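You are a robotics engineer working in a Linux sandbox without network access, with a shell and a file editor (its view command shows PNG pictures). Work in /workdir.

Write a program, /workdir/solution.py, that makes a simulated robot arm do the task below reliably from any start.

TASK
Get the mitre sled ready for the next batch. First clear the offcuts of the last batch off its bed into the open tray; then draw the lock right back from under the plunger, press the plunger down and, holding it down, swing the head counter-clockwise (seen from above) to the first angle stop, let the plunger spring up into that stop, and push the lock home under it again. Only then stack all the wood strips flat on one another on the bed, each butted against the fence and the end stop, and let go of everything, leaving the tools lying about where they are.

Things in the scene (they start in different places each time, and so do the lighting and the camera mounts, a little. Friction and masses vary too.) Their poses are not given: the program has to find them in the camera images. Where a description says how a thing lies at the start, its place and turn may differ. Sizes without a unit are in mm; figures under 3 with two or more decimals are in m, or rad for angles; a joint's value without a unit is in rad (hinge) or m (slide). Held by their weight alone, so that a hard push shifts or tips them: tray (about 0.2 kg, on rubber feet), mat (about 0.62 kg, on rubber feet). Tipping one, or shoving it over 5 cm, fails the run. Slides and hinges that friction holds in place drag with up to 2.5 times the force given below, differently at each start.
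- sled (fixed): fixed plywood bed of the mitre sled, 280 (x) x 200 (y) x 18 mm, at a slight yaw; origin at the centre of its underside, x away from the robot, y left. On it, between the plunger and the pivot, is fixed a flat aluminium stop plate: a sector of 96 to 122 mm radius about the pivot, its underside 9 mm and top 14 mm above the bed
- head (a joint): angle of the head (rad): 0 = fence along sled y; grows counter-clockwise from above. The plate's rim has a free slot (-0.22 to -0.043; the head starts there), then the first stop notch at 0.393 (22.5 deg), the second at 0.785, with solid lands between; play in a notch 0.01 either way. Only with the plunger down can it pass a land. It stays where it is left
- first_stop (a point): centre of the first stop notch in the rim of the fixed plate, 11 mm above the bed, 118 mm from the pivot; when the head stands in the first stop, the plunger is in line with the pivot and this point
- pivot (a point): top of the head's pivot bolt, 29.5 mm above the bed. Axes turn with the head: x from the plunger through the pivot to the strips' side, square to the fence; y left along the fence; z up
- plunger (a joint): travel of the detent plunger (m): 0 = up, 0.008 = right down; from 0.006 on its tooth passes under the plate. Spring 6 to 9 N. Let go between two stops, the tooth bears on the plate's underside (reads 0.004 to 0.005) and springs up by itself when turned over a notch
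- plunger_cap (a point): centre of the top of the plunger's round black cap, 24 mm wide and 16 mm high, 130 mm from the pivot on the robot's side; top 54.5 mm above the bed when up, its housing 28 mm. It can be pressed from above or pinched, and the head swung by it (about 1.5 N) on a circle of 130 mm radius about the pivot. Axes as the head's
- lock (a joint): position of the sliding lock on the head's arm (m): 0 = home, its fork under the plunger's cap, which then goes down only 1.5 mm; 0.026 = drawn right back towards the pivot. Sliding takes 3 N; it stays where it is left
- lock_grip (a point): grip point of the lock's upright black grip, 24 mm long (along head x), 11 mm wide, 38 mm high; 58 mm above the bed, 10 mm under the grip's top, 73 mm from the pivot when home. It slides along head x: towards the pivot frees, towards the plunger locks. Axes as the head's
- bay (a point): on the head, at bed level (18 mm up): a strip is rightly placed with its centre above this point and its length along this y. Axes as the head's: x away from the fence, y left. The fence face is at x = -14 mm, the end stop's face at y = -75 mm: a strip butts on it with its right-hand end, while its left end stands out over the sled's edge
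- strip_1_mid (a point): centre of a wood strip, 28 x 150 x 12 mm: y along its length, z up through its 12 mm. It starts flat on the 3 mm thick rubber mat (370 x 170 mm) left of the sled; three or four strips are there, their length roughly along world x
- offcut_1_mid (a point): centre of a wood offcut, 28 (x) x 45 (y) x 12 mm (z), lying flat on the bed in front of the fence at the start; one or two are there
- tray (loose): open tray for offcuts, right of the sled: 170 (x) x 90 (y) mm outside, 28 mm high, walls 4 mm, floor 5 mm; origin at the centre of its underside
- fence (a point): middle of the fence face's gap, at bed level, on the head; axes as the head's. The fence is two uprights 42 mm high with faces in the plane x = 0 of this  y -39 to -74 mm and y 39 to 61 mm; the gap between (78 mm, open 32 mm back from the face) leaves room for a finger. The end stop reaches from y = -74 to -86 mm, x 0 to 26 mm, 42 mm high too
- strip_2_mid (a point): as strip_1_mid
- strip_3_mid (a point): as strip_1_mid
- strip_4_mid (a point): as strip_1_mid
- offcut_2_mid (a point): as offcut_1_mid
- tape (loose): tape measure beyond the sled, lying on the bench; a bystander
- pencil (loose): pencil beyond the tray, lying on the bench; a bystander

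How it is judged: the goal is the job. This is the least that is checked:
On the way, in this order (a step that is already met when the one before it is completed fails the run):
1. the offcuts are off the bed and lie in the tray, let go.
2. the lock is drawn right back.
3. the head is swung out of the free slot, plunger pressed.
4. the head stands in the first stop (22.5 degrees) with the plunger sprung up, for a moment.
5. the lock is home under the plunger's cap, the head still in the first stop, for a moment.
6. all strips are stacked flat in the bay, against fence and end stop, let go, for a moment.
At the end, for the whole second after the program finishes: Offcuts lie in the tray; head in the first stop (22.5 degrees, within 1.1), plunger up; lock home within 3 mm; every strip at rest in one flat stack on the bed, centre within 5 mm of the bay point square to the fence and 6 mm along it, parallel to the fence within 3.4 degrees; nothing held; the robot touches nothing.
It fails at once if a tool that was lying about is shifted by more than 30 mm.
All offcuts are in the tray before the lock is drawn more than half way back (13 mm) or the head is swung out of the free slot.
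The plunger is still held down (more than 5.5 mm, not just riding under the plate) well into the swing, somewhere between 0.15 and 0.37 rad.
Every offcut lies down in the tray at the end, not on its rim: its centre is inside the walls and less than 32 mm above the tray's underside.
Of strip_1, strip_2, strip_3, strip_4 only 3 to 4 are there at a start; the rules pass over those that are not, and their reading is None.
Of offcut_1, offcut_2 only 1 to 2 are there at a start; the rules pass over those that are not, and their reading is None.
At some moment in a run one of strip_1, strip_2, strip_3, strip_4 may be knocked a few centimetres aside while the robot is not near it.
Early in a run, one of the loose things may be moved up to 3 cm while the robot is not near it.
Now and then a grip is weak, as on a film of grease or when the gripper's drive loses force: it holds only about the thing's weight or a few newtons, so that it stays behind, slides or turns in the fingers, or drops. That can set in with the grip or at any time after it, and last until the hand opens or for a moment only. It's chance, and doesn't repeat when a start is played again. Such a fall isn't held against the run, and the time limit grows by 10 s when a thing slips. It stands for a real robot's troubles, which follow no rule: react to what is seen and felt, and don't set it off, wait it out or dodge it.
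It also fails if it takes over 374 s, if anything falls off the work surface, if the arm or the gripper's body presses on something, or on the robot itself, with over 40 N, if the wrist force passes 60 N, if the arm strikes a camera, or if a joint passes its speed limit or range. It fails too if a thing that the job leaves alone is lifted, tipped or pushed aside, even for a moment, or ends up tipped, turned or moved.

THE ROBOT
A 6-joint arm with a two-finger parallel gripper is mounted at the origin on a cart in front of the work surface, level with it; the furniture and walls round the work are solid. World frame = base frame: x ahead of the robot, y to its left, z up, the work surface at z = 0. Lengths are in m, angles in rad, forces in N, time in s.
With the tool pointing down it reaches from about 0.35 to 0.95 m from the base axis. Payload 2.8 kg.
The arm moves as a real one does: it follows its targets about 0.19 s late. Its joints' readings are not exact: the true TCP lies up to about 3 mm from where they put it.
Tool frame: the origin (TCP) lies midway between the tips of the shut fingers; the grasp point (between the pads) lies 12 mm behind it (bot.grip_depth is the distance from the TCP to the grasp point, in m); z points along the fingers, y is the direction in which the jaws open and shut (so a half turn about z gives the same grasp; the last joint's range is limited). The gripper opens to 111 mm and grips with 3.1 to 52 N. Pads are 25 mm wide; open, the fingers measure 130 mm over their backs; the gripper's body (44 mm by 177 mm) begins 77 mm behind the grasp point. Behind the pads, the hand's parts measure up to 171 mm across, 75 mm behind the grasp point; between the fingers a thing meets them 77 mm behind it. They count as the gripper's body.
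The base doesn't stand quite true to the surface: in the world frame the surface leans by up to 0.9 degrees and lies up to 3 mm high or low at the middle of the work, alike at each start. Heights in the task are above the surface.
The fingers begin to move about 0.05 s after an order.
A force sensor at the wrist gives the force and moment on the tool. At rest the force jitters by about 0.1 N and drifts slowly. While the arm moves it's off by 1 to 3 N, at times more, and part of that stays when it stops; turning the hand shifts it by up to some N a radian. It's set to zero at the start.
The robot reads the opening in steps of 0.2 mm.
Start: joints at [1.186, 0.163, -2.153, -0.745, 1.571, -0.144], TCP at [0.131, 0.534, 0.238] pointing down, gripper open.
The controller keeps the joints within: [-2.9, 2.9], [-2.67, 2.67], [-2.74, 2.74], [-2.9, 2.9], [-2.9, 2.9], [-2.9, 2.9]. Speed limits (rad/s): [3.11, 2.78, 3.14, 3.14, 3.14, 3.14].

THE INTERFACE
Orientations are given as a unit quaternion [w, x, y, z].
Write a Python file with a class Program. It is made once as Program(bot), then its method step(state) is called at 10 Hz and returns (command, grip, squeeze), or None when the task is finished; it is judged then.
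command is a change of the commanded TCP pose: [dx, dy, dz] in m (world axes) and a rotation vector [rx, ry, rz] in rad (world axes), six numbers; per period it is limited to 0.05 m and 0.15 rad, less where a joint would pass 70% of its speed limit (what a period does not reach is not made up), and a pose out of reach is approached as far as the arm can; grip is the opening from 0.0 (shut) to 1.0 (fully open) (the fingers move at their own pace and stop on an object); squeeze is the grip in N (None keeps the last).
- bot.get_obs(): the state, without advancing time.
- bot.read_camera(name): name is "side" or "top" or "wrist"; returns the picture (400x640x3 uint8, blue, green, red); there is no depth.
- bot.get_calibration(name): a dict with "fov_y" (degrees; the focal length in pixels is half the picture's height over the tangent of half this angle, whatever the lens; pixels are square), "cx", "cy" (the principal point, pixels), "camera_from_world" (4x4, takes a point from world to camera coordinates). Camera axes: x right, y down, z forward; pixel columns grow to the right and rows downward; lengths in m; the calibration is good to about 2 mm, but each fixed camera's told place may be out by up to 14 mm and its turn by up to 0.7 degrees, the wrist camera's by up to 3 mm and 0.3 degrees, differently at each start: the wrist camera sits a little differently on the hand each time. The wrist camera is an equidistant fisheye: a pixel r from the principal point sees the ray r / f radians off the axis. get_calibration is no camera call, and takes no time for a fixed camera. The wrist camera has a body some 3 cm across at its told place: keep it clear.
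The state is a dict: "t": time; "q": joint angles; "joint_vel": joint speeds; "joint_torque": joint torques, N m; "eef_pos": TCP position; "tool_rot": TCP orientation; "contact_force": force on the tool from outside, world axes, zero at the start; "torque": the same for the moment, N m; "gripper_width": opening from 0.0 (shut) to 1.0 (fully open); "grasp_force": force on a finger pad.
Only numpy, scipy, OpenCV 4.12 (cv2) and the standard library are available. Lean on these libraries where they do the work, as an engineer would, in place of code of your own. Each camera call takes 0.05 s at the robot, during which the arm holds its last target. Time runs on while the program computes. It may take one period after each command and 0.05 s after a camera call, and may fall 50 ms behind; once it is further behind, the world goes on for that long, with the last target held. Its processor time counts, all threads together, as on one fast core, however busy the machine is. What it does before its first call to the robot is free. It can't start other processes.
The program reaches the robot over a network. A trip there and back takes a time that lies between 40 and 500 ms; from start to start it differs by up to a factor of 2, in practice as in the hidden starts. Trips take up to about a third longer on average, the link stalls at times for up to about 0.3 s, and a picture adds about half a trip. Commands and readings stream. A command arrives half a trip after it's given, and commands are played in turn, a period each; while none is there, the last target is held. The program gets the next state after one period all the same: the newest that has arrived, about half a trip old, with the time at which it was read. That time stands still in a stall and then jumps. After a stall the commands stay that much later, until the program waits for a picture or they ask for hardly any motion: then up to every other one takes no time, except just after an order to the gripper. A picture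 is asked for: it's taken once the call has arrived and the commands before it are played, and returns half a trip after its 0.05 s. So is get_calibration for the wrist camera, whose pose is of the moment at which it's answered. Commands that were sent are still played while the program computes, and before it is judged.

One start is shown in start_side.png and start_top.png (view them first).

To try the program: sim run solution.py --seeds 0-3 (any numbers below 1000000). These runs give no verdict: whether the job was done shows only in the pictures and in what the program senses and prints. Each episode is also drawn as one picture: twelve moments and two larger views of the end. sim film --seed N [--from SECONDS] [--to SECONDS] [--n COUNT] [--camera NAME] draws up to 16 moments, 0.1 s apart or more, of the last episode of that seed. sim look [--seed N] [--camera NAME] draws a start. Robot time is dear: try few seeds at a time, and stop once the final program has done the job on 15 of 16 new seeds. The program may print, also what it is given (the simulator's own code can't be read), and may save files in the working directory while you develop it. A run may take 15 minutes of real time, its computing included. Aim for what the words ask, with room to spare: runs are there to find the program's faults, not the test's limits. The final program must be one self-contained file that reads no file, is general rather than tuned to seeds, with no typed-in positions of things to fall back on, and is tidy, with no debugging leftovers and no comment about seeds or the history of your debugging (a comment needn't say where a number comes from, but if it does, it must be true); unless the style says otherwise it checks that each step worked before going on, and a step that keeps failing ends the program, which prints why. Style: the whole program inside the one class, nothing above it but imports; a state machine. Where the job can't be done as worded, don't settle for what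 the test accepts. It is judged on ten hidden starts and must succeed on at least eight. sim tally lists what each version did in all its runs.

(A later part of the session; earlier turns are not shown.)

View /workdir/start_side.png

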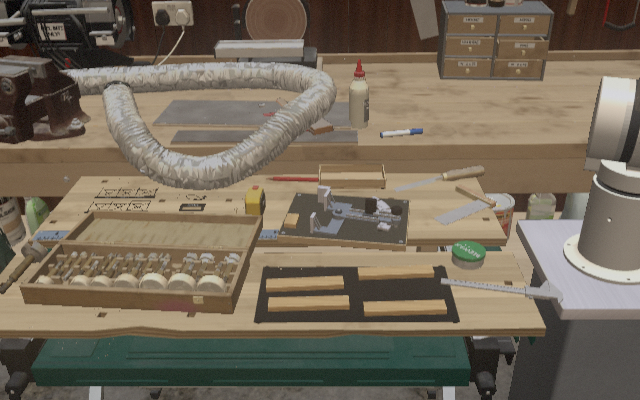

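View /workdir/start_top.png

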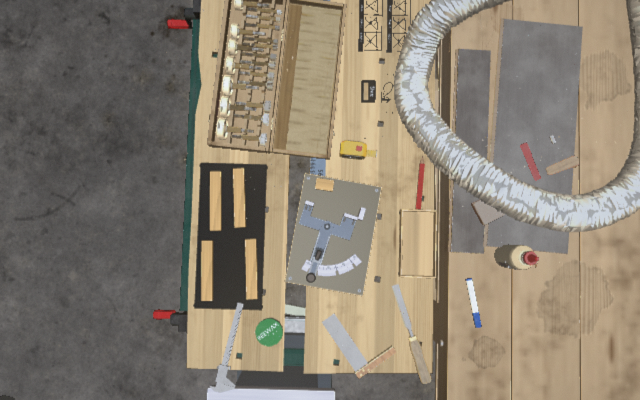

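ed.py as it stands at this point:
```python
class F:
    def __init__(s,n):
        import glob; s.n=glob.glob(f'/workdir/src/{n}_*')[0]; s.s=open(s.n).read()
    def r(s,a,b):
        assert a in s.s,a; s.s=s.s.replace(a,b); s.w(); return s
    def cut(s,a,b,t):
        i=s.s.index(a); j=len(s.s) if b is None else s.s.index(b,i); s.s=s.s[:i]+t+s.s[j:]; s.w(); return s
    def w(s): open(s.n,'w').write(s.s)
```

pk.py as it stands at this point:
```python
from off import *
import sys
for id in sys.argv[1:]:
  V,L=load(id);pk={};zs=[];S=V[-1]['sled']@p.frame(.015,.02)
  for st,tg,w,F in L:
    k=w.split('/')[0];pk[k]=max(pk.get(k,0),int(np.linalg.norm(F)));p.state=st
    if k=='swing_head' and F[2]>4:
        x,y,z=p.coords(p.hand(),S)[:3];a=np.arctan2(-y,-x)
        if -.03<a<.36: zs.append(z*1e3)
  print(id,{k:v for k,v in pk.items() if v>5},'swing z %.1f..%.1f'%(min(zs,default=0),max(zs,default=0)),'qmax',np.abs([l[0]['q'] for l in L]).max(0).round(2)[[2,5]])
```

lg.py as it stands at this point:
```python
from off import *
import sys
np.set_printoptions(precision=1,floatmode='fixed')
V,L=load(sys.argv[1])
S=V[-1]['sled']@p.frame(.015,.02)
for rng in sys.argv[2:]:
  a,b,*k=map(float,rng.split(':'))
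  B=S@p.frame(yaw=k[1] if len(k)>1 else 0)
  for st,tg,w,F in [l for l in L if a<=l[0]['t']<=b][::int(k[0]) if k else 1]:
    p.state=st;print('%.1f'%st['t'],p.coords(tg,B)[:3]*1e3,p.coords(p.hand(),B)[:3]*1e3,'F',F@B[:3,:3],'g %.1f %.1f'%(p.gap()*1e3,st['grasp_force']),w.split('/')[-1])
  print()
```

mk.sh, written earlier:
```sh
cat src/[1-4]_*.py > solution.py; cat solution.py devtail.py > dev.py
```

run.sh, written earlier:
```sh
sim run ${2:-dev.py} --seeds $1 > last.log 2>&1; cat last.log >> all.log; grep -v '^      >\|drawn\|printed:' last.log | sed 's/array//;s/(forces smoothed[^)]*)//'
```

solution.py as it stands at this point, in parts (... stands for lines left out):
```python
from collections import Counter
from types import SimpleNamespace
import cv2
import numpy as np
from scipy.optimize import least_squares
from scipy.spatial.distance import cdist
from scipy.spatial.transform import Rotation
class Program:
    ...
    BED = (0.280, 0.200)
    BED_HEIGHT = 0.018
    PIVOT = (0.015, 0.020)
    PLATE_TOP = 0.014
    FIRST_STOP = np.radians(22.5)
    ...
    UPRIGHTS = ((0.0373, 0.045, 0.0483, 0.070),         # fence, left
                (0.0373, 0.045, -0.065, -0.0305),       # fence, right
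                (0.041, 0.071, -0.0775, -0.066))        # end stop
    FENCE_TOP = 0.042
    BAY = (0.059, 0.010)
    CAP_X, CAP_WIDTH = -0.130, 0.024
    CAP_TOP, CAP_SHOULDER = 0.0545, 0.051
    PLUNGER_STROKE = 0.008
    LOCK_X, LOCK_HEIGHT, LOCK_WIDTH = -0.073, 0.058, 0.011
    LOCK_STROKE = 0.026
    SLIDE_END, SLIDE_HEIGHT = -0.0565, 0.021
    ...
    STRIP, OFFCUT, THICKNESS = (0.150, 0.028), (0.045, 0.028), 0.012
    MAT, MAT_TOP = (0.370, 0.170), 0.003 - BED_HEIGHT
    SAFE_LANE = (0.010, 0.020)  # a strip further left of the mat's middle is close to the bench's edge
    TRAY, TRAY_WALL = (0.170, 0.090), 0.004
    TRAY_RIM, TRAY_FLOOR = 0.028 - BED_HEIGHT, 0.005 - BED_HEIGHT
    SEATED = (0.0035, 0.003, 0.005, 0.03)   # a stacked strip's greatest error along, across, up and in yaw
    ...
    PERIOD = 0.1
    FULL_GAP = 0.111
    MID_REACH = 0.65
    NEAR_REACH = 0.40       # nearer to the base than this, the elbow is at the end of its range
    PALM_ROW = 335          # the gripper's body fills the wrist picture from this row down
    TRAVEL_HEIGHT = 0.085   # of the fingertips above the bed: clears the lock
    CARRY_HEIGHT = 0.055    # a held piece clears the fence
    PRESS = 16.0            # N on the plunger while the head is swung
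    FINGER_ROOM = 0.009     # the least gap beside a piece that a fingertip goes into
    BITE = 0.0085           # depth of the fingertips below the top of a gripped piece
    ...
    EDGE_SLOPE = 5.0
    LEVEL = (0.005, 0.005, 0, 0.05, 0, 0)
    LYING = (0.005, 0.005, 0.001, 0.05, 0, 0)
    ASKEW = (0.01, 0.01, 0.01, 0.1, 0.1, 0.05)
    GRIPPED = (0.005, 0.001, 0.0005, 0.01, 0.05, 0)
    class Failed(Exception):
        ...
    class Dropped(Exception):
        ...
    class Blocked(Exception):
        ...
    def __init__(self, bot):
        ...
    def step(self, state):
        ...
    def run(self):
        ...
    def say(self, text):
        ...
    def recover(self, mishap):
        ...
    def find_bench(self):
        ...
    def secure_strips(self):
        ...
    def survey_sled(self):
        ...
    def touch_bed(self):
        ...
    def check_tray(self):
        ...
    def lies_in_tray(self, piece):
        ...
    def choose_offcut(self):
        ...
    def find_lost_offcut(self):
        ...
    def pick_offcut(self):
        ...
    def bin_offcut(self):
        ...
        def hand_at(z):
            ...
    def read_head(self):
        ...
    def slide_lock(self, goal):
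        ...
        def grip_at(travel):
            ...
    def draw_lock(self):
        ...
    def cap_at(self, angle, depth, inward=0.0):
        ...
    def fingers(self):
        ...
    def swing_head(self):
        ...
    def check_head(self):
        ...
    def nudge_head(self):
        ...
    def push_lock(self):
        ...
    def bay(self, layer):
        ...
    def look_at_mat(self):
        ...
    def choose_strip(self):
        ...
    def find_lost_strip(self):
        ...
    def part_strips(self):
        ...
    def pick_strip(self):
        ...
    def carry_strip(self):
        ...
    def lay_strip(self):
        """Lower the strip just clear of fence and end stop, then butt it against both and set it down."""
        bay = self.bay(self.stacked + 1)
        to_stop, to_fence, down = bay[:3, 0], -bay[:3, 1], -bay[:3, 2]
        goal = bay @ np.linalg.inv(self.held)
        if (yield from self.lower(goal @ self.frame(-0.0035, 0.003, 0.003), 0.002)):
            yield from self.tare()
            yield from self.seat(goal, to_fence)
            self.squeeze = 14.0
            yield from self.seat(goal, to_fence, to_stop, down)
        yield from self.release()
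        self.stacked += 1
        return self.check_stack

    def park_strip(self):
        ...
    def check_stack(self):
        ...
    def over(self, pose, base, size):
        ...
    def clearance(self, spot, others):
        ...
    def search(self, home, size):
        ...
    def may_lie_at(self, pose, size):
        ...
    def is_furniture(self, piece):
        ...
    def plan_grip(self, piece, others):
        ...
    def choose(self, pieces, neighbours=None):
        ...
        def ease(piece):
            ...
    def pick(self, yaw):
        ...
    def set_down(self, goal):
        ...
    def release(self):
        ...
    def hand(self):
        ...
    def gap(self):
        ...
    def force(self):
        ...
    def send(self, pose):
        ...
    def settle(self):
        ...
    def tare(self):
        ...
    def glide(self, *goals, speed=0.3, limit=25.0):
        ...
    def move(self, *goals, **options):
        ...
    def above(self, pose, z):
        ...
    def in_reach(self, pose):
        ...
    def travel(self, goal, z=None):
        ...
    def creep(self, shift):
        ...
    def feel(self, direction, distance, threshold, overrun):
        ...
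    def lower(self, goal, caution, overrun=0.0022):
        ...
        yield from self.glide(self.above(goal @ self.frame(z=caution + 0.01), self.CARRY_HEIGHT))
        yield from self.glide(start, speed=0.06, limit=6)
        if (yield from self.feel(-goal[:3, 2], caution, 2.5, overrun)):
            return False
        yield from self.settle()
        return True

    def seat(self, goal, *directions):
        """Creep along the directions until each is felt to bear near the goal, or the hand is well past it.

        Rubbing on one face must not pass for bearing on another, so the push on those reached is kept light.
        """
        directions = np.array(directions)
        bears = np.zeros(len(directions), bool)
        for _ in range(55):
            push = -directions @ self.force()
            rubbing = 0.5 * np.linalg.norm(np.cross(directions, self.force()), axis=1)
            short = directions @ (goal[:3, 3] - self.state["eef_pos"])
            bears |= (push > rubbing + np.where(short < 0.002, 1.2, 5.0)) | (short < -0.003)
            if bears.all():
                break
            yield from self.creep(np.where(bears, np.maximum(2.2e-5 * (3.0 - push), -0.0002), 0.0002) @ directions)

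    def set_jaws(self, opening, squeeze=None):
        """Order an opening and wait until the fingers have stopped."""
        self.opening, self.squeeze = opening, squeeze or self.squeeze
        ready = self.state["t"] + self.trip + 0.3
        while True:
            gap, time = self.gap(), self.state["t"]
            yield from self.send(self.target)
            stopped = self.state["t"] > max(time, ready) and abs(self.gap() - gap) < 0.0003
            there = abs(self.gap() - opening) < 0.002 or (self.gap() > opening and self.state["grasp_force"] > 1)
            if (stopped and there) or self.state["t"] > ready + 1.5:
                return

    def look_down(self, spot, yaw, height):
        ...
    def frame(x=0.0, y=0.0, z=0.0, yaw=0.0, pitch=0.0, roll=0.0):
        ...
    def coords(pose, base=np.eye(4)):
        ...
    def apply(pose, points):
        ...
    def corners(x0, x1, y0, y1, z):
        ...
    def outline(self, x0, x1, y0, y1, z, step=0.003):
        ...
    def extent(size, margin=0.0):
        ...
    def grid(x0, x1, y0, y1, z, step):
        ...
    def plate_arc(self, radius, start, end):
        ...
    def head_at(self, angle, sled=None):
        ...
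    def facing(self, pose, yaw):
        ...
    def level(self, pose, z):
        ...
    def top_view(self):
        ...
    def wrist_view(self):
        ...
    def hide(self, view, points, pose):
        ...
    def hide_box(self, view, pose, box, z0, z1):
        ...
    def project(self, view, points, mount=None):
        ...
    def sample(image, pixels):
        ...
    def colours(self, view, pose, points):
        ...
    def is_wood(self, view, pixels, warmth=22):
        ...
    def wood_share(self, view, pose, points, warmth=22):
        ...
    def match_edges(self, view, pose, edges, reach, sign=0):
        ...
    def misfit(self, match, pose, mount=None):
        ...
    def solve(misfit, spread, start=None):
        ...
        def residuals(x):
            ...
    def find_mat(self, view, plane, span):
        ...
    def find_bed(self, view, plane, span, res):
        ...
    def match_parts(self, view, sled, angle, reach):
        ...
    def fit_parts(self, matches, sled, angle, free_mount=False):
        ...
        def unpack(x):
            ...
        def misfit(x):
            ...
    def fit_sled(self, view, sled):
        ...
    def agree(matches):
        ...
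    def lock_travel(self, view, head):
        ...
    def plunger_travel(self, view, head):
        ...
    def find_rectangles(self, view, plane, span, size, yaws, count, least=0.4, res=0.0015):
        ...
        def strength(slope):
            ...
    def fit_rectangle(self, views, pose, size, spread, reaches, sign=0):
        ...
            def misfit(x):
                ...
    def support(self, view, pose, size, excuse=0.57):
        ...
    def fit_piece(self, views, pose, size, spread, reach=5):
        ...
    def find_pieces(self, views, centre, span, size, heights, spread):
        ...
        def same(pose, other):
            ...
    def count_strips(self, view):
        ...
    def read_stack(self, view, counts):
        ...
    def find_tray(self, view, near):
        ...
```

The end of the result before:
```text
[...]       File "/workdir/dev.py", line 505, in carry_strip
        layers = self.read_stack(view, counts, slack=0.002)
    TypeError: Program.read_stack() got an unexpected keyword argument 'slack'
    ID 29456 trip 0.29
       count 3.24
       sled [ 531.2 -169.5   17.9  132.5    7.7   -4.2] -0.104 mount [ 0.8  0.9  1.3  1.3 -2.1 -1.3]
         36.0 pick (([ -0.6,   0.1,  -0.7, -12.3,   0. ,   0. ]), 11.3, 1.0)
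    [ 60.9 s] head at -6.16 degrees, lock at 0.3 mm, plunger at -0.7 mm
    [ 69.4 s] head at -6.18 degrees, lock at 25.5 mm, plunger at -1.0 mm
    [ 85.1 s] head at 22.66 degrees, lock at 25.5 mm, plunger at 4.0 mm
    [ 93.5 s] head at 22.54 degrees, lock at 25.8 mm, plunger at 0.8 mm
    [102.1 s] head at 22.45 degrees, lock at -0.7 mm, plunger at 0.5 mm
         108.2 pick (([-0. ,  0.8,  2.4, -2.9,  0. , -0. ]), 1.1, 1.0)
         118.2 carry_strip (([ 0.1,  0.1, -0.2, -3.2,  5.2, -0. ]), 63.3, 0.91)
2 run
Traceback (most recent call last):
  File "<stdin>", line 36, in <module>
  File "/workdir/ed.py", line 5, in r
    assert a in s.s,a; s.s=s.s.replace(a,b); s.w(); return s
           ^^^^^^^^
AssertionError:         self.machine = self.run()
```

```bash
cd /workdir && python3 - <<'E' && sh mk.sh && python3 -m pyflakes solution.py; grep -n "doubted\|slack" solution.py
from ed import F
F(2).r('''        self.machine = self.run()''','''        self.doubted = None                         # the stack's count when a glance last called for a proper look
        self.machine = self.run()''')
F(4).r('''    def read_stack(self, view, counts):
        """Which of the counts (likeliest first) lies stacked in the bay; None if wood on the bed is out of place."""
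        layers, best = 0, 0.6
''','''    def read_stack(self, view, counts, slack=0.0):
        """Which of the counts (likeliest first) lies stacked in the bay; None if wood on the bed is out of place.

        slack widens the limit along the fence, for a picture that shows only one end of the stack.
        """
        limits = np.add(self.SEATED, (slack, 0, 0, 0))
        layers, best = 0, 0.6
''').r("self.bay(layer))[:4]) < self.SEATED).all()","self.bay(layer))[:4]) < limits).all()")
E
```

View /workdir/pics/part_5_8.png

```text
93:        self.doubted = None                         # the stack's count when a glance last called for a proper look
410:        slack = 0.005
411:        centred = self.FIRST_STOP + way * slack / -self.CAP_X
412:        self.opening = self.CAP_WIDTH + 2 * slack
506:            layers = self.read_stack(view, counts, slack=0.002)
509:            elif not self.tidy or self.doubted != self.stacked:
511:                self.doubted, self.tidy = self.stacked, False
1163:    def read_stack(self, view, counts, slack=0.0):
1166:        slack widens the limit along the fence, for a picture that shows only one end of the stack.
1168:        limits = np.add(self.SEATED, (slack, 0, 0, 0))
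```

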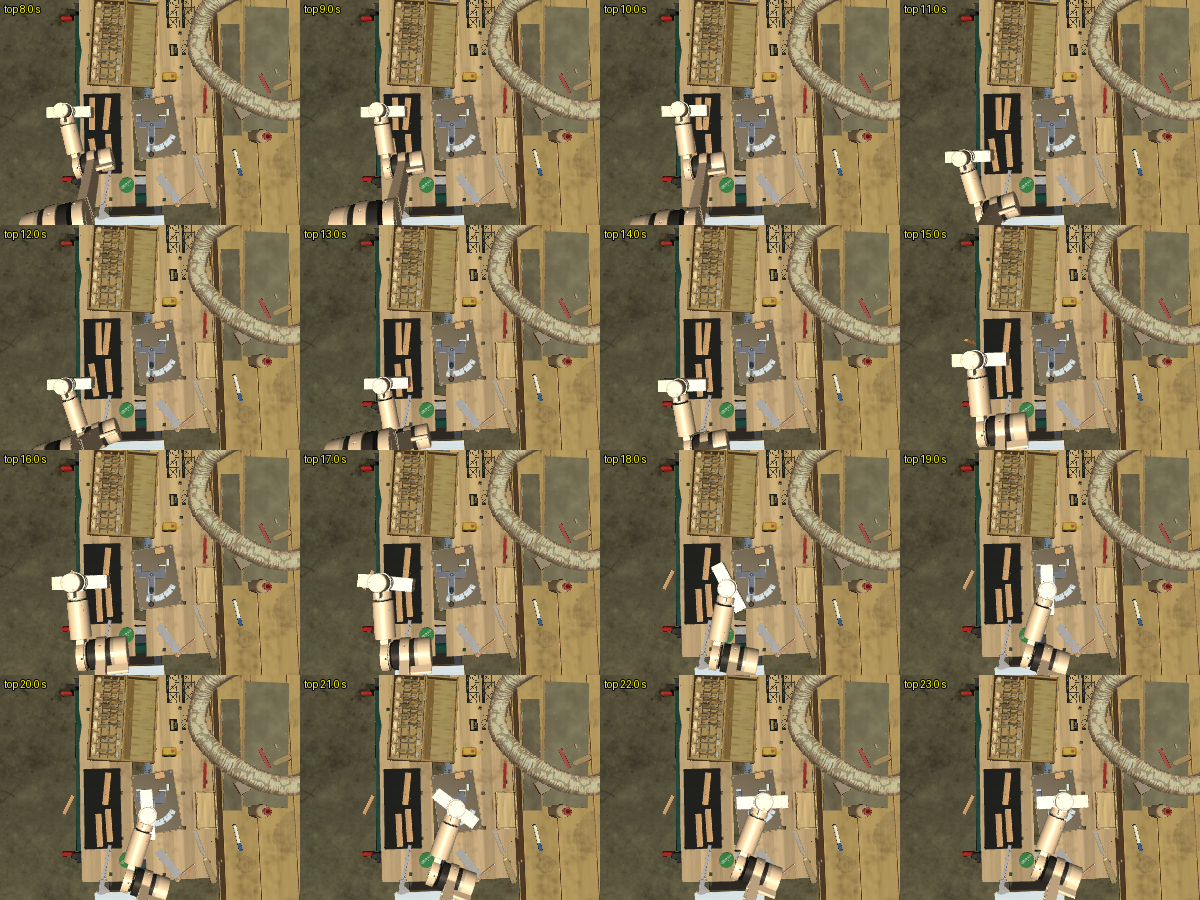

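```bash
cd /workdir && sh run.sh 13,3
```

```text
seed 13: ran (285.42 s, 6.94 s of it while the program computed)
  peaks : {'wrist_N': 29.57, 'joint_speed': 0.41}
    ID 10160 trip 0.37
       count 4.25
       sled [ 553.4 -165.1   17.6 -191.     7.8   -6.3] -0.189 mount [0.6 2.7 1.  0.5 0.8 1.3]
         42.4 pick (([-0.1,  0.1, -1. ,  2.7,  0. ,  0. ]), 11.6, 1.0)
         67.8 pick (([-0.5,  0.2,  0.1,  2.5,  0. ,  0. ]), 12.3, 1.0)
    [ 94.4 s] head at -11.09 degrees, lock at -0.2 mm, plunger at -1.7 mm
    [103.3 s] head at -11.03 degrees, lock at 25.8 mm, plunger at 0.0 mm
    [120.9 s] head at 22.20 degrees, lock at 25.3 mm, plunger at -0.2 mm
    [129.9 s] head at 22.49 degrees, lock at -0.5 mm, plunger at -0.5 mm
         135.9 pick (([0.3, 1.2, 2.4, 0.9, 0. , 0. ]), -0.3, 1.0)
         146.2 carry_strip (([-0.4,  0.1, -0.1, -2.2,  1.6, -0. ]), 63.5, 0.91)
         159.4 read_stack (([ 0.5,  1.1,  1.6, -5.2,  0. ,  0. ]), 13.6, 1.0)
    [159.4 s] 1 of 4 strips stacked
         164.9 pick (([-0.8,  0.7,  1.5,  0.9,  0. , -0. ]), 0.7, 1.0)
         175.3 carry_strip (([-0.3,  0.2, -0.1, -1.2,  0.3,  0. ]), 63.4, 0.91)
         175.3 read_stack (([-1.4,  1.1,  0.4, -1.4,  0. ,  0. ]), 12.4, 0.91)
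         188.1 read_stack (([ 0.6,  0.6,  1.3, -4.6,  0. ,  0. ]), 25.3, 1.0)
    [188.1 s] 2 of 4 strips stacked
    [190.6 s] a strip lies too close to another: pushing it out
         208.0 pick (([-0.2,  1.4,  0.7,  0.1,  0. , -0. ]), 1.5, 1.0)
         230.3 pick (([-0.4,  0.5,  0.2,  2.6,  0. ,  0. ]), -0.9, 1.0)
         241.0 carry_strip (([-0.3,  0.2, -0. , -3.8, -1.9, -0. ]), 63.5, 0.91)
         241.0 read_stack (([-1. ,  0.6, -0. , -0.6,  0. ,  0. ]), 24.0, 0.91)
         254.5 read_stack (([ 0.7,  0.5,  1.6, -1.1,  0. ,  0. ]), 37.6, 1.0)
    [254.5 s] 3 of 4 strips stacked
         260.0 pick (([-1. ,  1.3,  1.9, -0.7,  0. ,  0. ]), -0.6, 1.0)
         270.6 carry_strip (([ 0.1,  0.1, -0. , -4.4,  4.7,  0. ]), 63.5, 0.91)
         270.6 read_stack (([-0.3,  0.3, -0.2,  0.9,  0. ,  0. ]), 35.8, 0.91)
         283.9 read_stack (([ 0.7, -0.1,  0.7, -3.3,  0. ,  0. ]), 48.7, 1.0)
    [283.9 s] 4 of 4 strips stacked
    [283.9 s] done: 2 offcut(s) in the tray, head locked, 4 strips stacked
seed 3: ran (244.83 s, 5.58 s of it while the program computed)
  peaks : {'wrist_N': 50.05, 'joint_speed': 0.4}
    ID 29456 trip 0.29
       count 3.24
       sled [ 531.1 -169.6   17.8  132.1    7.7   -3.8] -0.104 mount [ 0.8  0.9  1.3  1.  -2.1 -1.2]
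         36.2 pick (([-0.1,  0.5, -0.7, -4.3,  0. ,  0. ]), 11.3, 1.0)
    [ 61.6 s] head at -6.16 degrees, lock at 0.3 mm, plunger at -0.2 mm
    [ 70.3 s] head at -6.15 degrees, lock at 25.3 mm, plunger at -0.2 mm
    [ 85.7 s] head at 22.52 degrees, lock at 25.8 mm, plunger at 0.3 mm
    [ 94.5 s] head at 22.52 degrees, lock at 0.0 mm, plunger at 0.5 mm
         100.1 pick (([ 0. ,  0.7,  2.1, -1.5,  0. ,  0. ]), 1.0, 1.0)
         109.7 carry_strip (([-0.2,  0.1, -0.2, -4.1,  8.4, -0. ]), 63.3, 0.91)
         125.3 read_stack (([-0.6,  2. ,  1.6,  2.4,  0. ,  0. ]), 13.6, 1.0)
    [125.3 s] 1 of 3 strips stacked
         130.4 pick (([-0.2,  0.8,  1.6, -0.2,  0. ,  0. ]), 2.1, 1.0)
    [137.5 s] pick_strip: The piece has left the fingers.
         141.6 read_stack (([-0.5,  1.7,  1.6,  0.9,  0. , -0. ]), 13.6, 1.0)
    [141.6 s] 1 of 3 strips stacked
         146.7 pick (([-0.6,  1.1,  0.9, -0.2,  0. ,  0. ]), 1.3, 1.0)
         167.8 pick (([-0.2,  1. ,  1.4,  0.2,  0. ,  0. ]), 0.9, 1.0)
         177.4 carry_strip (([-0.4,  0.1, -0.2, -2.8,  3.4,  0. ]), 63.3, 0.91)
    [177.4 s] the stack seems out of order
         188.7 read_stack (([-0.7,  2.2,  2. ,  2. ,  0. , -0. ]), 14.0, 1.0)
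    [188.7 s] 1 of 3 strips stacked
         193.7 pick (([-0.5,  1.2,  2.6, -0.7,  0. ,  0. ]), 0.7, 1.0)
         203.3 carry_strip (([-0.2,  0.1, -0.2, -3.6,  7.4, -0. ]), 63.3, 0.91)
         215.8 read_stack (([0.1, 0.4, 1.5, 9.8, 0. , 0. ]), 25.5, 0.95)
    [215.8 s] 2 of 3 strips stacked
         220.9 pick (([0.5, 0.7, 4. , 2.8, 0. , 0. ]), 2.1, 1.0)
         230.7 carry_strip (([-0.4,  0.2, -0.2, -2.7,  3.3, -0. ]), 63.2, 0.9)
         230.7 read_stack (([-1. ,  0.1, -0.2,  7.8,  0. ,  0. ]), 23.8, 0.91)
         243.4 read_stack (([ 0. , -0.1,  2.5,  1.6,  0. , -0. ]), 38.5, 0.97)
    [243.4 s] 3 of 3 strips stacked
    [243.4 s] done: 1 offcut(s) in the tray, head locked, 3 strips stacked
2 run
```

```bash
cd /workdir && python3 pk.py 29456; python3 lg.py 29456 112:122.5:2:-1.178 205.5:213:2:-1.178; python3 lg.py 10160 149:156:2:-1.178; grep '>' last.log | tail -40 | tr -d '\n'
```

```text
29456 {'check_tray': 19, 'draw_lock': 24, 'swing_head': 26, 'check_head': 6, 'push_lock': 26, 'lay_strip': 50, 'check_stack': 50, 'park_strip': 13} swing z 45.6..47.4 qmax [2.6  2.36]
112.1 [-13.2  62.0   7.1] [-13.4  61.8   9.3] F [ 0.1 -0.2  0.1] g 27.6 25.0 settle
112.3 [-13.2  62.0   7.1] [-13.2  61.9   8.3] F [-0.3 -0.1  0.1] g 27.6 25.0 settle
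112.5 [-13.2  62.0   7.1] [-13.3  62.0   7.8] F [-0.1 -0.1  0.2] g 27.6 25.0 settle
112.7 [-13.2  61.8   7.1] [-13.2  62.0   7.8] F [0.0 0.0 0.0] g 27.6 25.0 creep
112.9 [-13.2  61.4   7.1] [-13.2  62.1   7.8] F [-0.3 -0.1 -0.0] g 27.6 25.0 creep
113.1 [-13.2  61.0   7.1] [-13.2  62.0   7.8] F [-0.1 -0.2 -0.0] g 27.6 25.0 creep
113.3 [-13.2  60.6   7.1] [-13.2  62.1   7.8] F [-0.2 -0.2 -0.1] g 27.6 25.0 creep
113.4 [-13.2  60.2   7.1] [-13.0  62.2   8.1] F [ 0.2  0.1 -0.0] g 27.6 25.0 creep
113.7 [-13.2  59.8   7.1] [-13.0  62.5   8.2] F [ 0.0  0.0 -0.2] g 27.6 25.0 creep
113.8 [-13.2  59.4   7.1] [-12.9  62.5   8.2] F [ 0.0  0.3 -0.3] g 27.6 25.0 creep
114.1 [-13.2  59.0   7.1] [-13.5  62.0   7.9] F [0.5 0.3 0.1] g 27.6 25.0 creep
114.3 [-13.2  58.6   7.1] [-13.7  60.3   7.2] F [-0.4 -0.4 -0.4] g 27.6 25.0 creep
114.5 [-13.2  58.2   7.1] [-13.6  59.6   7.1] F [-0.1  0.1 -0.3] g 27.6 25.0 creep
114.6 [-12.8  58.2   6.7] [-13.7  59.5   7.0] F [0.8 3.1 0.0] g 27.6 25.0 creep
114.8 [-12.4  58.3   6.3] [-13.7  59.4   7.2] F [ 0.9  6.1 -1.1] g 27.6 25.0 creep
115.1 [-12.2  58.4   6.1] [-13.8  59.4   7.2] F [ 0.4  8.0 -1.5] g 27.9 14.0 creep
115.3 [-11.8  58.6   5.7] [-13.5  59.3   7.3] F [-0.5  6.3  0.3] g 28.3 3.0 creep
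115.5 [-11.4  58.7   5.3] [-13.4  59.3   7.3] F [-0.1  6.4  0.3] g 28.3 3.0 creep
115.7 [-11.0  58.9   4.9] [-13.3  59.2   7.3] F [-0.2  6.4  0.0] g 28.5 3.0 creep
115.8 [-10.6  59.0   4.5] [-13.3  59.1   7.3] F [-0.4  6.2  0.2] g 28.7 3.0 creep
116.0 [-10.2  59.2   4.1] [-13.2  59.0   7.3] F [-0.3  6.2  0.2] g 29.0 3.0 creep
116.3 [-9.8 59.3  3.7] [-13.0  58.9   7.3] F [-0.4  6.2  0.3] g 29.2 3.0 creep
116.5 [-9.4 59.4  3.3] [-12.9  58.8   7.3] F [-0.3  6.0  0.4] g 29.4 3.0 creep
116.6 [-9.0 59.6  2.9] [-12.9  58.6   6.9] F [-0.2  5.9  0.6] g 29.8 3.0 creep
116.9 [-8.6 59.7  2.5] [-13.2  58.0   5.6] F [-0.1  6.0  0.7] g 30.7 3.0 creep
117.1 [-8.2 59.8  2.1] [-12.9  58.1   5.1] F [-0.3  6.0  0.4] g 30.7 3.0 creep
117.3 [-7.8 60.0  1.7] [-12.4  58.4   4.8] F [-0.2  6.0  0.7] g 30.3 3.0 creep
117.4 [-7.4 60.1  1.3] [-12.1  58.4   4.4] F [-0.2  6.0  0.8] g 30.1 3.0 creep
117.7 [-7.0 60.2  0.9] [-11.7  58.5   4.0] F [-0.3  6.0  0.7] g 29.8 3.0 creep
117.8 [-6.6 60.4  0.5] [-11.2  58.8   3.7] F [0.2 5.8 0.4] g 29.4 3.0 creep
118.0 [-6.4 60.4  0.3] [-10.9  58.9   3.6] F [-0.1  6.1  0.6] g 29.2 3.0 creep
118.3 [-6.0 60.5 -0.1] [-10.3  59.1   3.0] F [-0.2  5.8  0.7] g 28.7 3.0 creep
118.5 [-5.6 60.7 -0.5] [-9.8 59.3  2.6] F [-0.3  5.8  0.8] g 28.5 3.0 creep
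118.7 [-5.2 60.8 -0.9] [-9.4 59.4  2.1] F [0.3 6.1 1.0] g 28.1 3.0 creep
118.8 [-4.8 60.9 -1.3] [-9.2 59.5  1.9] F [-0.2  6.0  0.9] g 28.1 3.0 creep
119.1 [-4.4 61.0 -1.7] [-8.7 59.5  1.3] F [-0.1  5.3  0.8] g 28.1 3.0 creep
119.2 [-4.0 60.9 -1.8] [-7.2 59.9  0.6] F [-0.6 -0.3  0.6] g 28.1 3.0 creep
119.4 [-4.0 60.9 -1.8] [-5.8 60.9  0.2] F [-0.5 -0.5  6.7] g 28.1 4.1 set_jaws
119.7 [-4.0 60.9 -1.8] [-4.7 61.6  0.2] F [-0.5 -0.6 11.0] g 28.1 5.7 set_jaws
119.9 [-4.0 60.9 -1.8] [-3.6 60.3  0.1] F [-20.9 -26.1  37.3] g 34.0 18.7 set_jaws
120.1 [-4.0 60.9 -1.8] [-3.7 60.4  0.1] F [-20.5 -26.3  37.5] g 34.0 18.7 set_jaws
120.3 [-4.0 60.9 -1.8] [-3.7 60.4  0.1] F [-20.8 -26.0  37.4] g 34.0 18.7 set_jaws
120.5 [-4.0 60.9 -1.8] [-3.7 60.3  0.1] F [-20.7 -25.9  37.5] g 34.0 18.7 set_jaws
120.6 [-4.0 60.9 -1.8] [-3.7 60.3  0.1] F [-20.8 -26.1  37.5] g 34.0 18.7 set_jaws
120.9 [-4.0 60.9 -1.8] [-3.7 60.3  0.1] F [-20.5 -26.1  37.6] g 34.0 18.7 set_jaws
121.1 [-4.0 60.9 -1.8] [-3.6 60.3  0.1] F [-20.6 -26.1  37.4] g 34.0 18.7 set_jaws
121.3 [-4.0 60.9 -1.8] [-3.7 60.4  0.1] F [-20.7 -26.0  37.6] g 34.0 18.7 set_jaws
121.5 [-4.0 60.9  3.0] [-3.7 60.3  0.1] F [-20.7 -26.1  37.6] g 34.0 18.7 glide
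121.7 [-4.0 60.9 32.4] [-3.6 60.3  0.2] F [-20.8 -26.0  37.4] g 34.0 18.7 glide
121.9 [-4.0 60.9 67.8] [-3.7 60.3  0.1] F [-20.7 -26.1  37.5] g 34.0 18.7 glide
122.1 [-4.0 60.9 85.0] [-4.2 59.9  3.7] F [-0.1  0.3 -1.0] g 41.6 0.0 glide
122.3 [-6.9 58.5 86.4] [-1.2 62.3 37.5] F [2.1 0.3 0.3] g 42.0 0.0 glide
122.5 [-14.8  52.2  90.1] [-0.8 62.3 71.0] F [-0.6  0.9  0.4] g 42.0 0.0 glide

205.6 [-13.2  62.0  19.1] [-13.8  61.3  20.3] F [-0.2  0.1 -0.1] g 27.6 25.0 settle
205.7 [-13.2  62.0  19.1] [-14.0  61.2  19.4] F [-0.1 -0.3 -0.2] g 27.6 25.0 settle
205.9 [-13.2  62.0  19.1] [-14.0  61.1  19.0] F [-0.2 -0.0 -0.1] g 27.6 25.0 settle
206.1 [-13.2  61.8  19.1] [-13.3  61.8  19.6] F [0.0 0.0 0.0] g 27.6 25.0 creep
206.3 [-13.2  61.4  19.1] [-13.1  61.9  19.7] F [-0.2 -0.0 -0.1] g 27.6 25.0 creep
206.5 [-13.2  61.0  19.1] [-13.1  62.0  19.7] F [-0.2  0.1  0.2] g 27.6 25.0 creep
206.7 [-13.2  60.6  19.1] [-13.1  62.0  19.7] F [-0.2  0.0  0.2] g 27.6 25.0 creep
206.9 [-13.2  60.2  19.1] [-12.8  62.3  20.1] F [-0.3  0.5 -0.0] g 27.6 25.0 creep
207.1 [-13.2  59.8  19.1] [-12.8  62.2  20.1] F [-0.4  0.1  0.1] g 27.6 25.0 creep
207.3 [-13.2  59.4  19.1] [-12.9  62.4  20.1] F [ 0.1  0.3 -0.4] g 27.6 25.0 creep
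207.6 [-13.2  59.0  19.1] [-13.4  61.9  19.9] F [-0.2 -0.4 -0.1] g 27.6 25.0 creep
207.7 [-13.2  58.6  19.1] [-13.7  60.3  19.1] F [ 0.1 -0.4  0.3] g 27.6 25.0 creep
207.9 [-13.2  58.2  19.1] [-13.5  59.7  19.0] F [-0.1  0.2  0.1] g 27.6 25.0 creep
208.1 [-12.8  58.2  18.7] [-13.7  59.4  18.8] F [0.6 3.6 0.0] g 27.6 25.0 creep
208.3 [-12.4  58.3  18.3] [-13.7  59.4  19.0] F [ 0.8  5.8 -0.6] g 27.6 25.0 creep
208.6 [-12.0  58.5  17.9] [-13.7  59.4  19.0] F [ 0.2  7.2 -1.1] g 27.9 14.0 creep
208.7 [-11.6  58.7  17.5] [-13.7  59.4  19.1] F [-1.5  6.7 -0.5] g 27.9 14.0 creep
208.9 [-11.2  58.8  17.1] [-13.6  59.4  19.1] F [-1.6  7.2 -0.1] g 27.9 14.0 creep
209.1 [-10.8  59.0  16.7] [-13.4  59.4  19.2] F [-1.6  7.7  0.1] g 27.9 14.0 creep
209.3 [-10.4  59.2  16.3] [-13.4  59.4  19.2] F [-1.7  7.7  0.1] g 27.9 14.0 creep
209.5 [-10.0  59.5  15.9] [-13.4  59.4  19.3] F [-1.6  8.1 -0.0] g 27.9 14.0 creep
209.7 [-9.8 59.6 15.7] [-13.4  59.4  19.2] F [-2.0  8.9  0.3] g 27.9 14.0 creep
209.9 [-9.4 59.9 15.3] [-13.4  59.3  19.2] F [-1.8  9.1  0.5] g 27.9 14.0 creep
210.1 [-9.0 60.2 14.9] [-13.2  59.4  18.7] F [-0.4 10.9  2.3] g 27.9 14.0 creep
210.3 [-8.6 60.3 14.5] [-13.0  59.4  18.3] F [-0.7  5.3  0.9] g 27.9 14.0 creep
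210.5 [-8.2 60.3 14.4] [-11.7  59.6  17.8] F [-1.6 -0.2  8.0] g 27.9 14.0 creep
210.7 [-7.8 60.0 14.8] [-10.1  60.2  17.7] F [-8.2 -4.7 20.0] g 27.9 14.0 creep
210.9 [-7.4 59.7 15.2] [-9.9 60.4 17.4] F [-7.7 -4.1 18.5] g 27.9 14.0 creep
211.1 [-7.0 59.3 15.6] [-9.8 60.5 17.2] F [-9.7 -5.5 19.8] g 27.9 14.0 creep
211.3 [-6.8 59.1 15.8] [-9.7 60.5 17.2] F [-13.0   0.4  16.7] g 27.9 14.0 set_jaws
211.6 [-6.8 59.1 15.8] [-9.7 60.5 17.2] F [-15.7   0.5  18.5] g 27.9 14.0 set_jaws
211.7 [-6.8 59.1 15.8] [-8.3 59.2 17.2] F [ 0.7 -0.2  0.9] g 35.4 0.0 set_jaws
211.9 [-6.8 59.1 15.8] [-6.6 59.4 17.6] F [-0.4  0.1  0.3] g 41.8 0.0 set_jaws
212.1 [-6.8 59.1 33.8] [-6.5 59.4 17.5] F [ 0.1 -0.2  0.0] g 41.8 0.0 glide
212.3 [-6.8 59.1 67.1] [-6.6 59.1 16.6] F [-0.1 -0.2  0.6] g 41.8 0.0 glide
212.6 [-6.8 59.1 85.0] [-8.6 57.4 16.1] F [-0.1 -0.4 -1.2] g 41.8 0.0 glide
212.7 [-9.6 56.8 86.4] [-6.4 59.0 39.6] F [-1.2 -0.4  0.1] g 41.8 0.0 glide
212.9 [-17.2  50.6  90.1] [-6.1 59.2 66.1] F [ 0.9 -0.5  0.8] g 41.8 0.0 glide

149.0 [-12.9  62.0   7.1] [-12.9  61.9   8.2] F [-0.3 -0.2  0.3] g 27.6 25.0 settle
149.3 [-12.9  62.0   7.1] [-12.8  62.0   7.7] F [0.2 0.2 0.2] g 27.6 25.0 settle
149.5 [-12.9  61.8   7.1] [-12.8  62.0   7.8] F [0.0 0.0 0.0] g 27.6 25.0 creep
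149.7 [-12.9  61.4   7.1] [-12.8  62.1   7.7] F [0.2 0.1 0.1] g 27.6 25.0 creep
149.9 [-12.9  61.0   7.1] [-12.8  62.0   7.7] F [-0.2  0.0  0.1] g 27.6 25.0 creep
150.1 [-12.9  60.6   7.1] [-12.8  62.0   7.8] F [-0.0 -0.0  0.0] g 27.6 25.0 creep
150.3 [-12.9  60.2   7.1] [-12.8  62.4   8.1] F [ 0.5 -0.1  0.0] g 27.6 25.0 creep
150.5 [-12.9  59.8   7.1] [-12.8  62.5   8.2] F [ 0.2 -0.4 -0.0] g 27.6 25.0 creep
150.7 [-12.9  59.4   7.1] [-12.7  62.7   8.4] F [ 0.1 -0.0 -0.4] g 27.6 25.0 creep
150.9 [-12.9  59.0   7.1] [-13.4  61.4   7.5] F [-0.1  0.7 -0.3] g 27.6 25.0 creep
151.1 [-12.9  58.6   7.1] [-14.1  60.1   6.6] F [-0.1  0.4 -0.5] g 27.6 25.0 creep
151.3 [-12.9  58.2   7.1] [-14.3  59.7   6.4] F [-0.3  0.1 -0.3] g 27.6 25.0 creep
151.5 [-12.9  57.8   7.1] [-14.5  59.4   6.3] F [-0.3  0.7 -0.2] g 27.6 25.0 creep
151.7 [-12.5  57.8   6.7] [-13.8  59.2   7.1] F [-1.0  4.1 -0.3] g 27.6 25.0 creep
151.9 [-12.1  58.0   6.3] [-13.3  59.2   8.2] F [-0.9  7.0 -1.6] g 27.6 25.0 creep
152.1 [-11.7  58.2   5.9] [-13.3  59.2   8.4] F [-0.5  8.7 -2.2] g 27.9 14.0 creep
152.3 [-11.3  58.5   5.5] [-13.1  59.2   8.4] F [-1.3  7.3 -0.6] g 27.9 14.0 creep
152.5 [-10.9  58.7   5.1] [-12.8  59.2   8.5] F [-1.8  7.8 -0.3] g 27.9 14.0 creep
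152.7 [-10.5  58.9   4.7] [-12.7  59.2   8.5] F [-1.8  8.5 -0.2] g 27.9 14.0 creep
152.9 [-10.1  59.1   4.3] [-12.5  59.2   8.6] F [-1.8  8.7 -0.3] g 27.9 14.0 creep
153.1 [-9.7 59.4  3.9] [-12.5  59.2   8.6] F [-2.4 10.1 -0.5] g 27.9 14.0 creep
153.3 [-9.3 59.7  3.5] [-12.4  59.2   8.6] F [-2.4 10.4 -0.1] g 27.9 14.0 creep
153.5 [-8.9 60.1  3.1] [-12.3  59.2   8.7] F [-2.5 11.2 -0.3] g 27.9 14.0 creep
153.7 [-8.5 60.5  2.7] [-12.2  59.2   8.7] F [-3.4 12.6 -0.5] g 27.9 14.0 creep
153.8 [-8.1 60.7  2.3] [-11.7  59.2   8.6] F [-1.9  8.1  0.6] g 27.9 14.0 creep
154.1 [-7.9 60.8  2.1] [-11.1  59.2   7.6] F [-1.1  5.7  0.7] g 27.9 14.0 creep
154.3 [-7.8 60.7  1.7] [-10.5  59.5   6.4] F [-6.3  0.1  1.4] g 27.9 14.0 creep
154.3 [-7.9 60.6  1.5] [-10.6  59.6   6.0] F [-8.0 -0.9  1.4] g 27.9 14.0 creep
154.7 [-7.9 60.6  1.5] [-10.4  60.0   4.9] F [-13.6  -8.1  16.5] g 27.9 14.0 set_jaws
154.9 [-7.9 60.6  1.5] [-10.3  60.3   4.8] F [-15.6  -9.6  20.7] g 27.9 14.0 set_jaws
155.1 [-7.9 60.6  1.5] [-9.3 59.7  3.7] F [-0.2 -0.0  0.8] g 35.4 0.0 set_jaws
155.3 [-7.9 60.6  1.5] [-8.3 60.3  2.6] F [-0.0 -0.3  1.0] g 41.8 0.0 set_jaws
155.5 [-7.9 60.6 18.1] [-8.1 60.5  2.2] F [ 0.1 -0.0  0.7] g 41.8 0.0 glide
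155.7 [-7.9 60.6 52.1] [-8.0 60.7  2.2] F [ 0.1 -0.0  0.4] g 41.8 0.0 glide
155.9 [-7.9 60.6 80.4] [-8.0 60.8  2.2] F [-0.1 -0.2  0.6] g 41.8 0.0 glide

      > 11.6 survey_sled      > 21.8 touch_bed      > 28.7 check_tray      > 31.3 choose_offcut      > 34.0 pick_offcut      > 42.9 bin_offcut      > 53.2 check_tray      > 55.4 choose_offcut      > 58.1 draw_lock      > 69.8 swing_head      > 83.4 check_head      > 85.3 push_lock      > 94.1 choose_strip      > 97.1 pick_strip      > 107.1 carry_strip      > 109.2 lay_strip      > 121.5 check_stack      > 124.8 choose_strip      > 127.4 pick_strip      > 137.5 recover      > 138.8 check_stack      > 141.1 choose_strip      > 143.6 pick_strip      > 154.2 park_strip      > 161.9 choose_strip      > 164.4 pick_strip      > 174.9 carry_strip      > 176.9 park_strip      > 185.6 check_stack      > 188.3 choose_strip      > 190.7 pick_strip      > 200.8 carry_strip      > 202.8 lay_strip      > 212.0 check_stack      > 215.2 choose_strip      > 217.9 pick_strip      > 227.9 carry_strip      > 230.2 lay_strip      > 239.6 check_stack      > 242.9
```

```bash
cd /workdir && python3 - <<'E' && sh mk.sh && sh run.sh 13,3 && python3 pk.py 29456 10160 && grep -B1 -A1 '> .* lay_strip' last.log | tr -d '\n'
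from ed import F
F(3).cut('    def seat(','    def set_jaws','''    def seat(self, goal, *directions):
        """Creep along the directions, each until it is felt to bear, and never far past the goal.

        Rubbing on one face must not pass for bearing on another.
        """
        directions = np.array(directions)
        for _ in range(42):
            rubbing = 0.4 * np.linalg.norm(np.cross(directions, self.force()), axis=1)
            directions = directions[-directions @ self.force() < rubbing + 1.4]
            if not len(directions):
                break
            past = directions @ (self.target - goal)[:3, 3]
            yield from self.creep(0.0002 * directions[past < 0.0023].sum(0))

''')
F(2).r('''        if (yield from self.lower(goal @ self.frame(-0.0035, 0.003, 0.003), 0.002)):
            yield from self.tare()
            yield from self.seat(goal, to_fence)
            self.squeeze = 14.0
''','''        if (yield from self.lower(goal @ self.frame(-0.003, 0.003, 0.004), 0.002)):
            yield from self.tare()
            self.squeeze = 14.0
''')
E
```

```text
seed 13: ran (308.65 s, 7.76 s of it while the program computed)
  peaks : {'wrist_N': 27.88, 'joint_speed': 0.43}
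    ID 10160 trip 0.37
       count 4.25
       sled [ 553.3 -165.2   17.6 -191.3    7.6   -6.9] -0.189 mount [0.5 2.7 1.1 0.  1.  1.1]
         43.3 pick (([-0.4,  0. , -0.3, -7.7,  0. , -0. ]), 11.9, 1.0)
         69.9 pick (([-0.2,  0.2, -0.8, -0.3,  0. ,  0. ]), 11.2, 0.98)
    [ 98.1 s] head at -11.10 degrees, lock at -0.2 mm, plunger at -1.2 mm
    [107.0 s] head at -10.91 degrees, lock at 25.5 mm, plunger at 0.0 mm
    [124.6 s] head at 22.09 degrees, lock at 26.3 mm, plunger at 3.5 mm
    [133.9 s] head at 22.48 degrees, lock at 25.3 mm, plunger at -0.7 mm
    [143.0 s] head at 22.32 degrees, lock at -0.5 mm, plunger at -0.5 mm
         149.2 pick (([ 0.3,  1.1,  2.3,  1.2,  0. , -0. ]), -0.4, 1.0)
    [156.8 s] pick_strip: The piece has left the fingers.
    [160.4 s] 0 of 4 strips stacked
         166.2 pick (([0.3, 0.9, 1.9, 2.4, 0. , 0. ]), -0.4, 1.0)
         176.7 carry_strip (([-0.2,  0.2, -0.1, -3.7,  0.4,  0. ]), 63.5, 0.91)
         188.9 read_stack (([0.2, 0.5, 1.7, 3.5, 0. , 0. ]), 13.7, 1.0)
    [188.9 s] 1 of 4 strips stacked
         194.5 pick (([-0.9,  0.6,  1.4,  1.3,  0. ,  0. ]), 0.7, 1.0)
         205.3 carry_strip (([-0.4,  0.2, -0.1, -1.9,  3.9, -0. ]), 63.4, 0.91)
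         205.3 read_stack (([-1.8,  0.5, -0.1,  2.6,  0. ,  0. ]), 11.9, 0.91)
         217.3 read_stack (([-0. ,  0.9,  3. ,  0.3,  0. ,  0. ]), 27.0, 1.0)
    [217.3 s] 2 of 4 strips stacked
    [219.8 s] a strip lies too close to another: pushing it out
         237.5 pick (([-0.8,  1.3,  1.6,  5.3,  0. ,  0. ]), 0.8, 1.0)
         260.0 pick (([-0.7,  1.4,  0.2,  2.8,  0. ,  0. ]), -0.2, 1.0)
         270.6 carry_strip (([-0. ,  0.2, -0.1, -0.9, -5.8,  0. ]), 63.4, 0.91)
         270.6 read_stack (([-2.1,  1.1,  1. ,  3.5,  0. , -0. ]), 25.0, 0.91)
         281.5 read_stack (([0.6, 0.4, 1.9, 1.3, 0. , 0. ]), 37.9, 1.0)
    [281.5 s] 3 of 4 strips stacked
         286.6 pick (([0.4, 0.7, 1.8, 2.6, 0. , 0. ]), 0.2, 1.0)
         297.3 carry_strip (([-0.5,  0.2, -0.1, -2.7, -1.7, -0. ]), 63.5, 0.91)
         297.3 read_stack (([-1.8, -0.1, -0.2,  2.6,  0. ,  0. ]), 35.8, 0.91)
         307.1 read_stack (([ 0.7, -0.3,  0.3,  3. ,  0. ,  0. ]), 48.3, 1.0)
    [307.1 s] 4 of 4 strips stacked
    [307.1 s] done: 2 offcut(s) in the tray, head locked, 4 strips stacked
seed 3: ran (204.27 s, 5.1 s of it while the program computed)
  peaks : {'wrist_N': 26.42, 'joint_speed': 0.4}
    ID 29456 trip 0.29
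       count 3.24
       sled [ 531.2 -169.5   17.8  131.5    7.7   -3.7] -0.105 mount [ 0.9  0.9  1.2  0.3 -2.1 -1. ]
         36.2 pick (([ 0.2,  0.4, -0.8, -2.2,  0. ,  0. ]), 11.1, 1.0)
    [ 60.4 s] head at -6.13 degrees, lock at 0.3 mm, plunger at -0.5 mm
    [ 69.2 s] head at -6.18 degrees, lock at 25.5 mm, plunger at -0.7 mm
    [ 84.8 s] head at 22.85 degrees, lock at 26.0 mm, plunger at 4.8 mm
    [ 93.5 s] head at 22.42 degrees, lock at 25.8 mm, plunger at 0.0 mm
    [102.1 s] head at 22.42 degrees, lock at -0.2 mm, plunger at 0.0 mm
         107.9 pick (([-0.1,  0.6,  2.2, -2.9,  0. , -0. ]), 0.7, 1.0)
         117.4 carry_strip (([-0. ,  0.1, -0.2, -4.2,  5.6, -0. ]), 63.4, 0.91)
         129.4 read_stack (([ 0.3, -0. ,  1.2,  2.4,  0. , -0. ]), 13.2, 1.0)
    [129.4 s] 1 of 3 strips stacked
         134.4 pick (([-0.2,  1. ,  1.3,  0.1,  0. ,  0. ]), 2.1, 1.0)
         155.5 pick (([-0.8,  1.2,  2.8, -2.3,  0. ,  0. ]), 0.4, 1.0)
         165.0 carry_strip (([-0.1,  0.1, -0.2, -1.3,  2.3,  0. ]), 63.3, 0.91)
         165.0 read_stack (([-1.4, -0.3, -0.2,  1.8,  0. , -0. ]), 11.8, 0.91)
         176.5 read_stack (([ 0.1,  0.8,  1.6,  3.8,  0. , -0. ]), 25.6, 1.0)
    [176.5 s] 2 of 3 strips stacked
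         181.7 pick (([-0.3,  0.6,  2.7,  3.4,  0. ,  0. ]), 1.2, 1.0)
         191.5 carry_strip (([-0.2,  0.1, -0.2, -4.5,  5.4,  0. ]), 63.4, 0.91)
         191.5 read_stack (([-0.8,  0.3, -0.2,  2.3,  0. , -0. ]), 23.8, 0.91)
         202.7 read_stack (([ 0.2,  0.2,  1.4,  4. ,  0. , -0. ]), 37.4, 1.0)
    [202.7 s] 3 of 3 strips stacked
    [202.7 s] done: 1 offcut(s) in the tray, head locked, 3 strips stacked
2 run
29456 {'check_tray': 25, 'bin_offcut': 9, 'draw_lock': 23, 'swing_head': 26, 'push_lock': 22, 'lay_strip': 26, 'park_strip': 12} swing z 45.6..47.4 qmax [2.6  2.36]
10160 {'check_tray': 22, 'draw_lock': 24, 'swing_head': 28, 'check_head': 10, 'nudge_head': 7, 'push_lock': 28, 'lay_strip': 22, 'park_strip': 25} swing z 45.7..46.4 qmax [2.59 2.36]
         176.7 carry_strip (array([-0.2,  0.2, -0.1, -3.7,  0.4,  0. ]), 63.5, 0.91)      > 176.2 lay_strip      > 184.9 check_stack--         205.3 read_stack (array([-1.8,  0.5, -0.1,  2.6,  0. ,  0. ]), 11.9, 0.91)      > 204.7 lay_strip      > 213.5 check_stack--         270.6 read_stack (array([-2.1,  1.1,  1. ,  3.5,  0. , -0. ]), 25.0, 0.91)      > 270.1 lay_strip      > 277.6 check_stack--         297.3 read_stack (array([-1.8, -0.1, -0.2,  2.6,  0. ,  0. ]), 35.8, 0.91)      > 296.8 lay_strip      > 303.4 check_stack--         117.4 carry_strip (array([-0. ,  0.1, -0.2, -4.2,  5.6, -0. ]), 63.4, 0.91)      > 117.0 lay_strip      > 125.5 check_stack--         165.0 read_stack (array([-1.4, -0.3, -0.2,  1.8,  0. , -0. ]), 11.8, 0.91)      > 164.6 lay_strip      > 172.8 check_stack--         191.5 read_stack (array([-0.8,  0.3, -0.2,  2.3,  0. , -0. ]), 23.8, 0.91)      > 191.0 lay_strip      > 198.9 check_stack
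```

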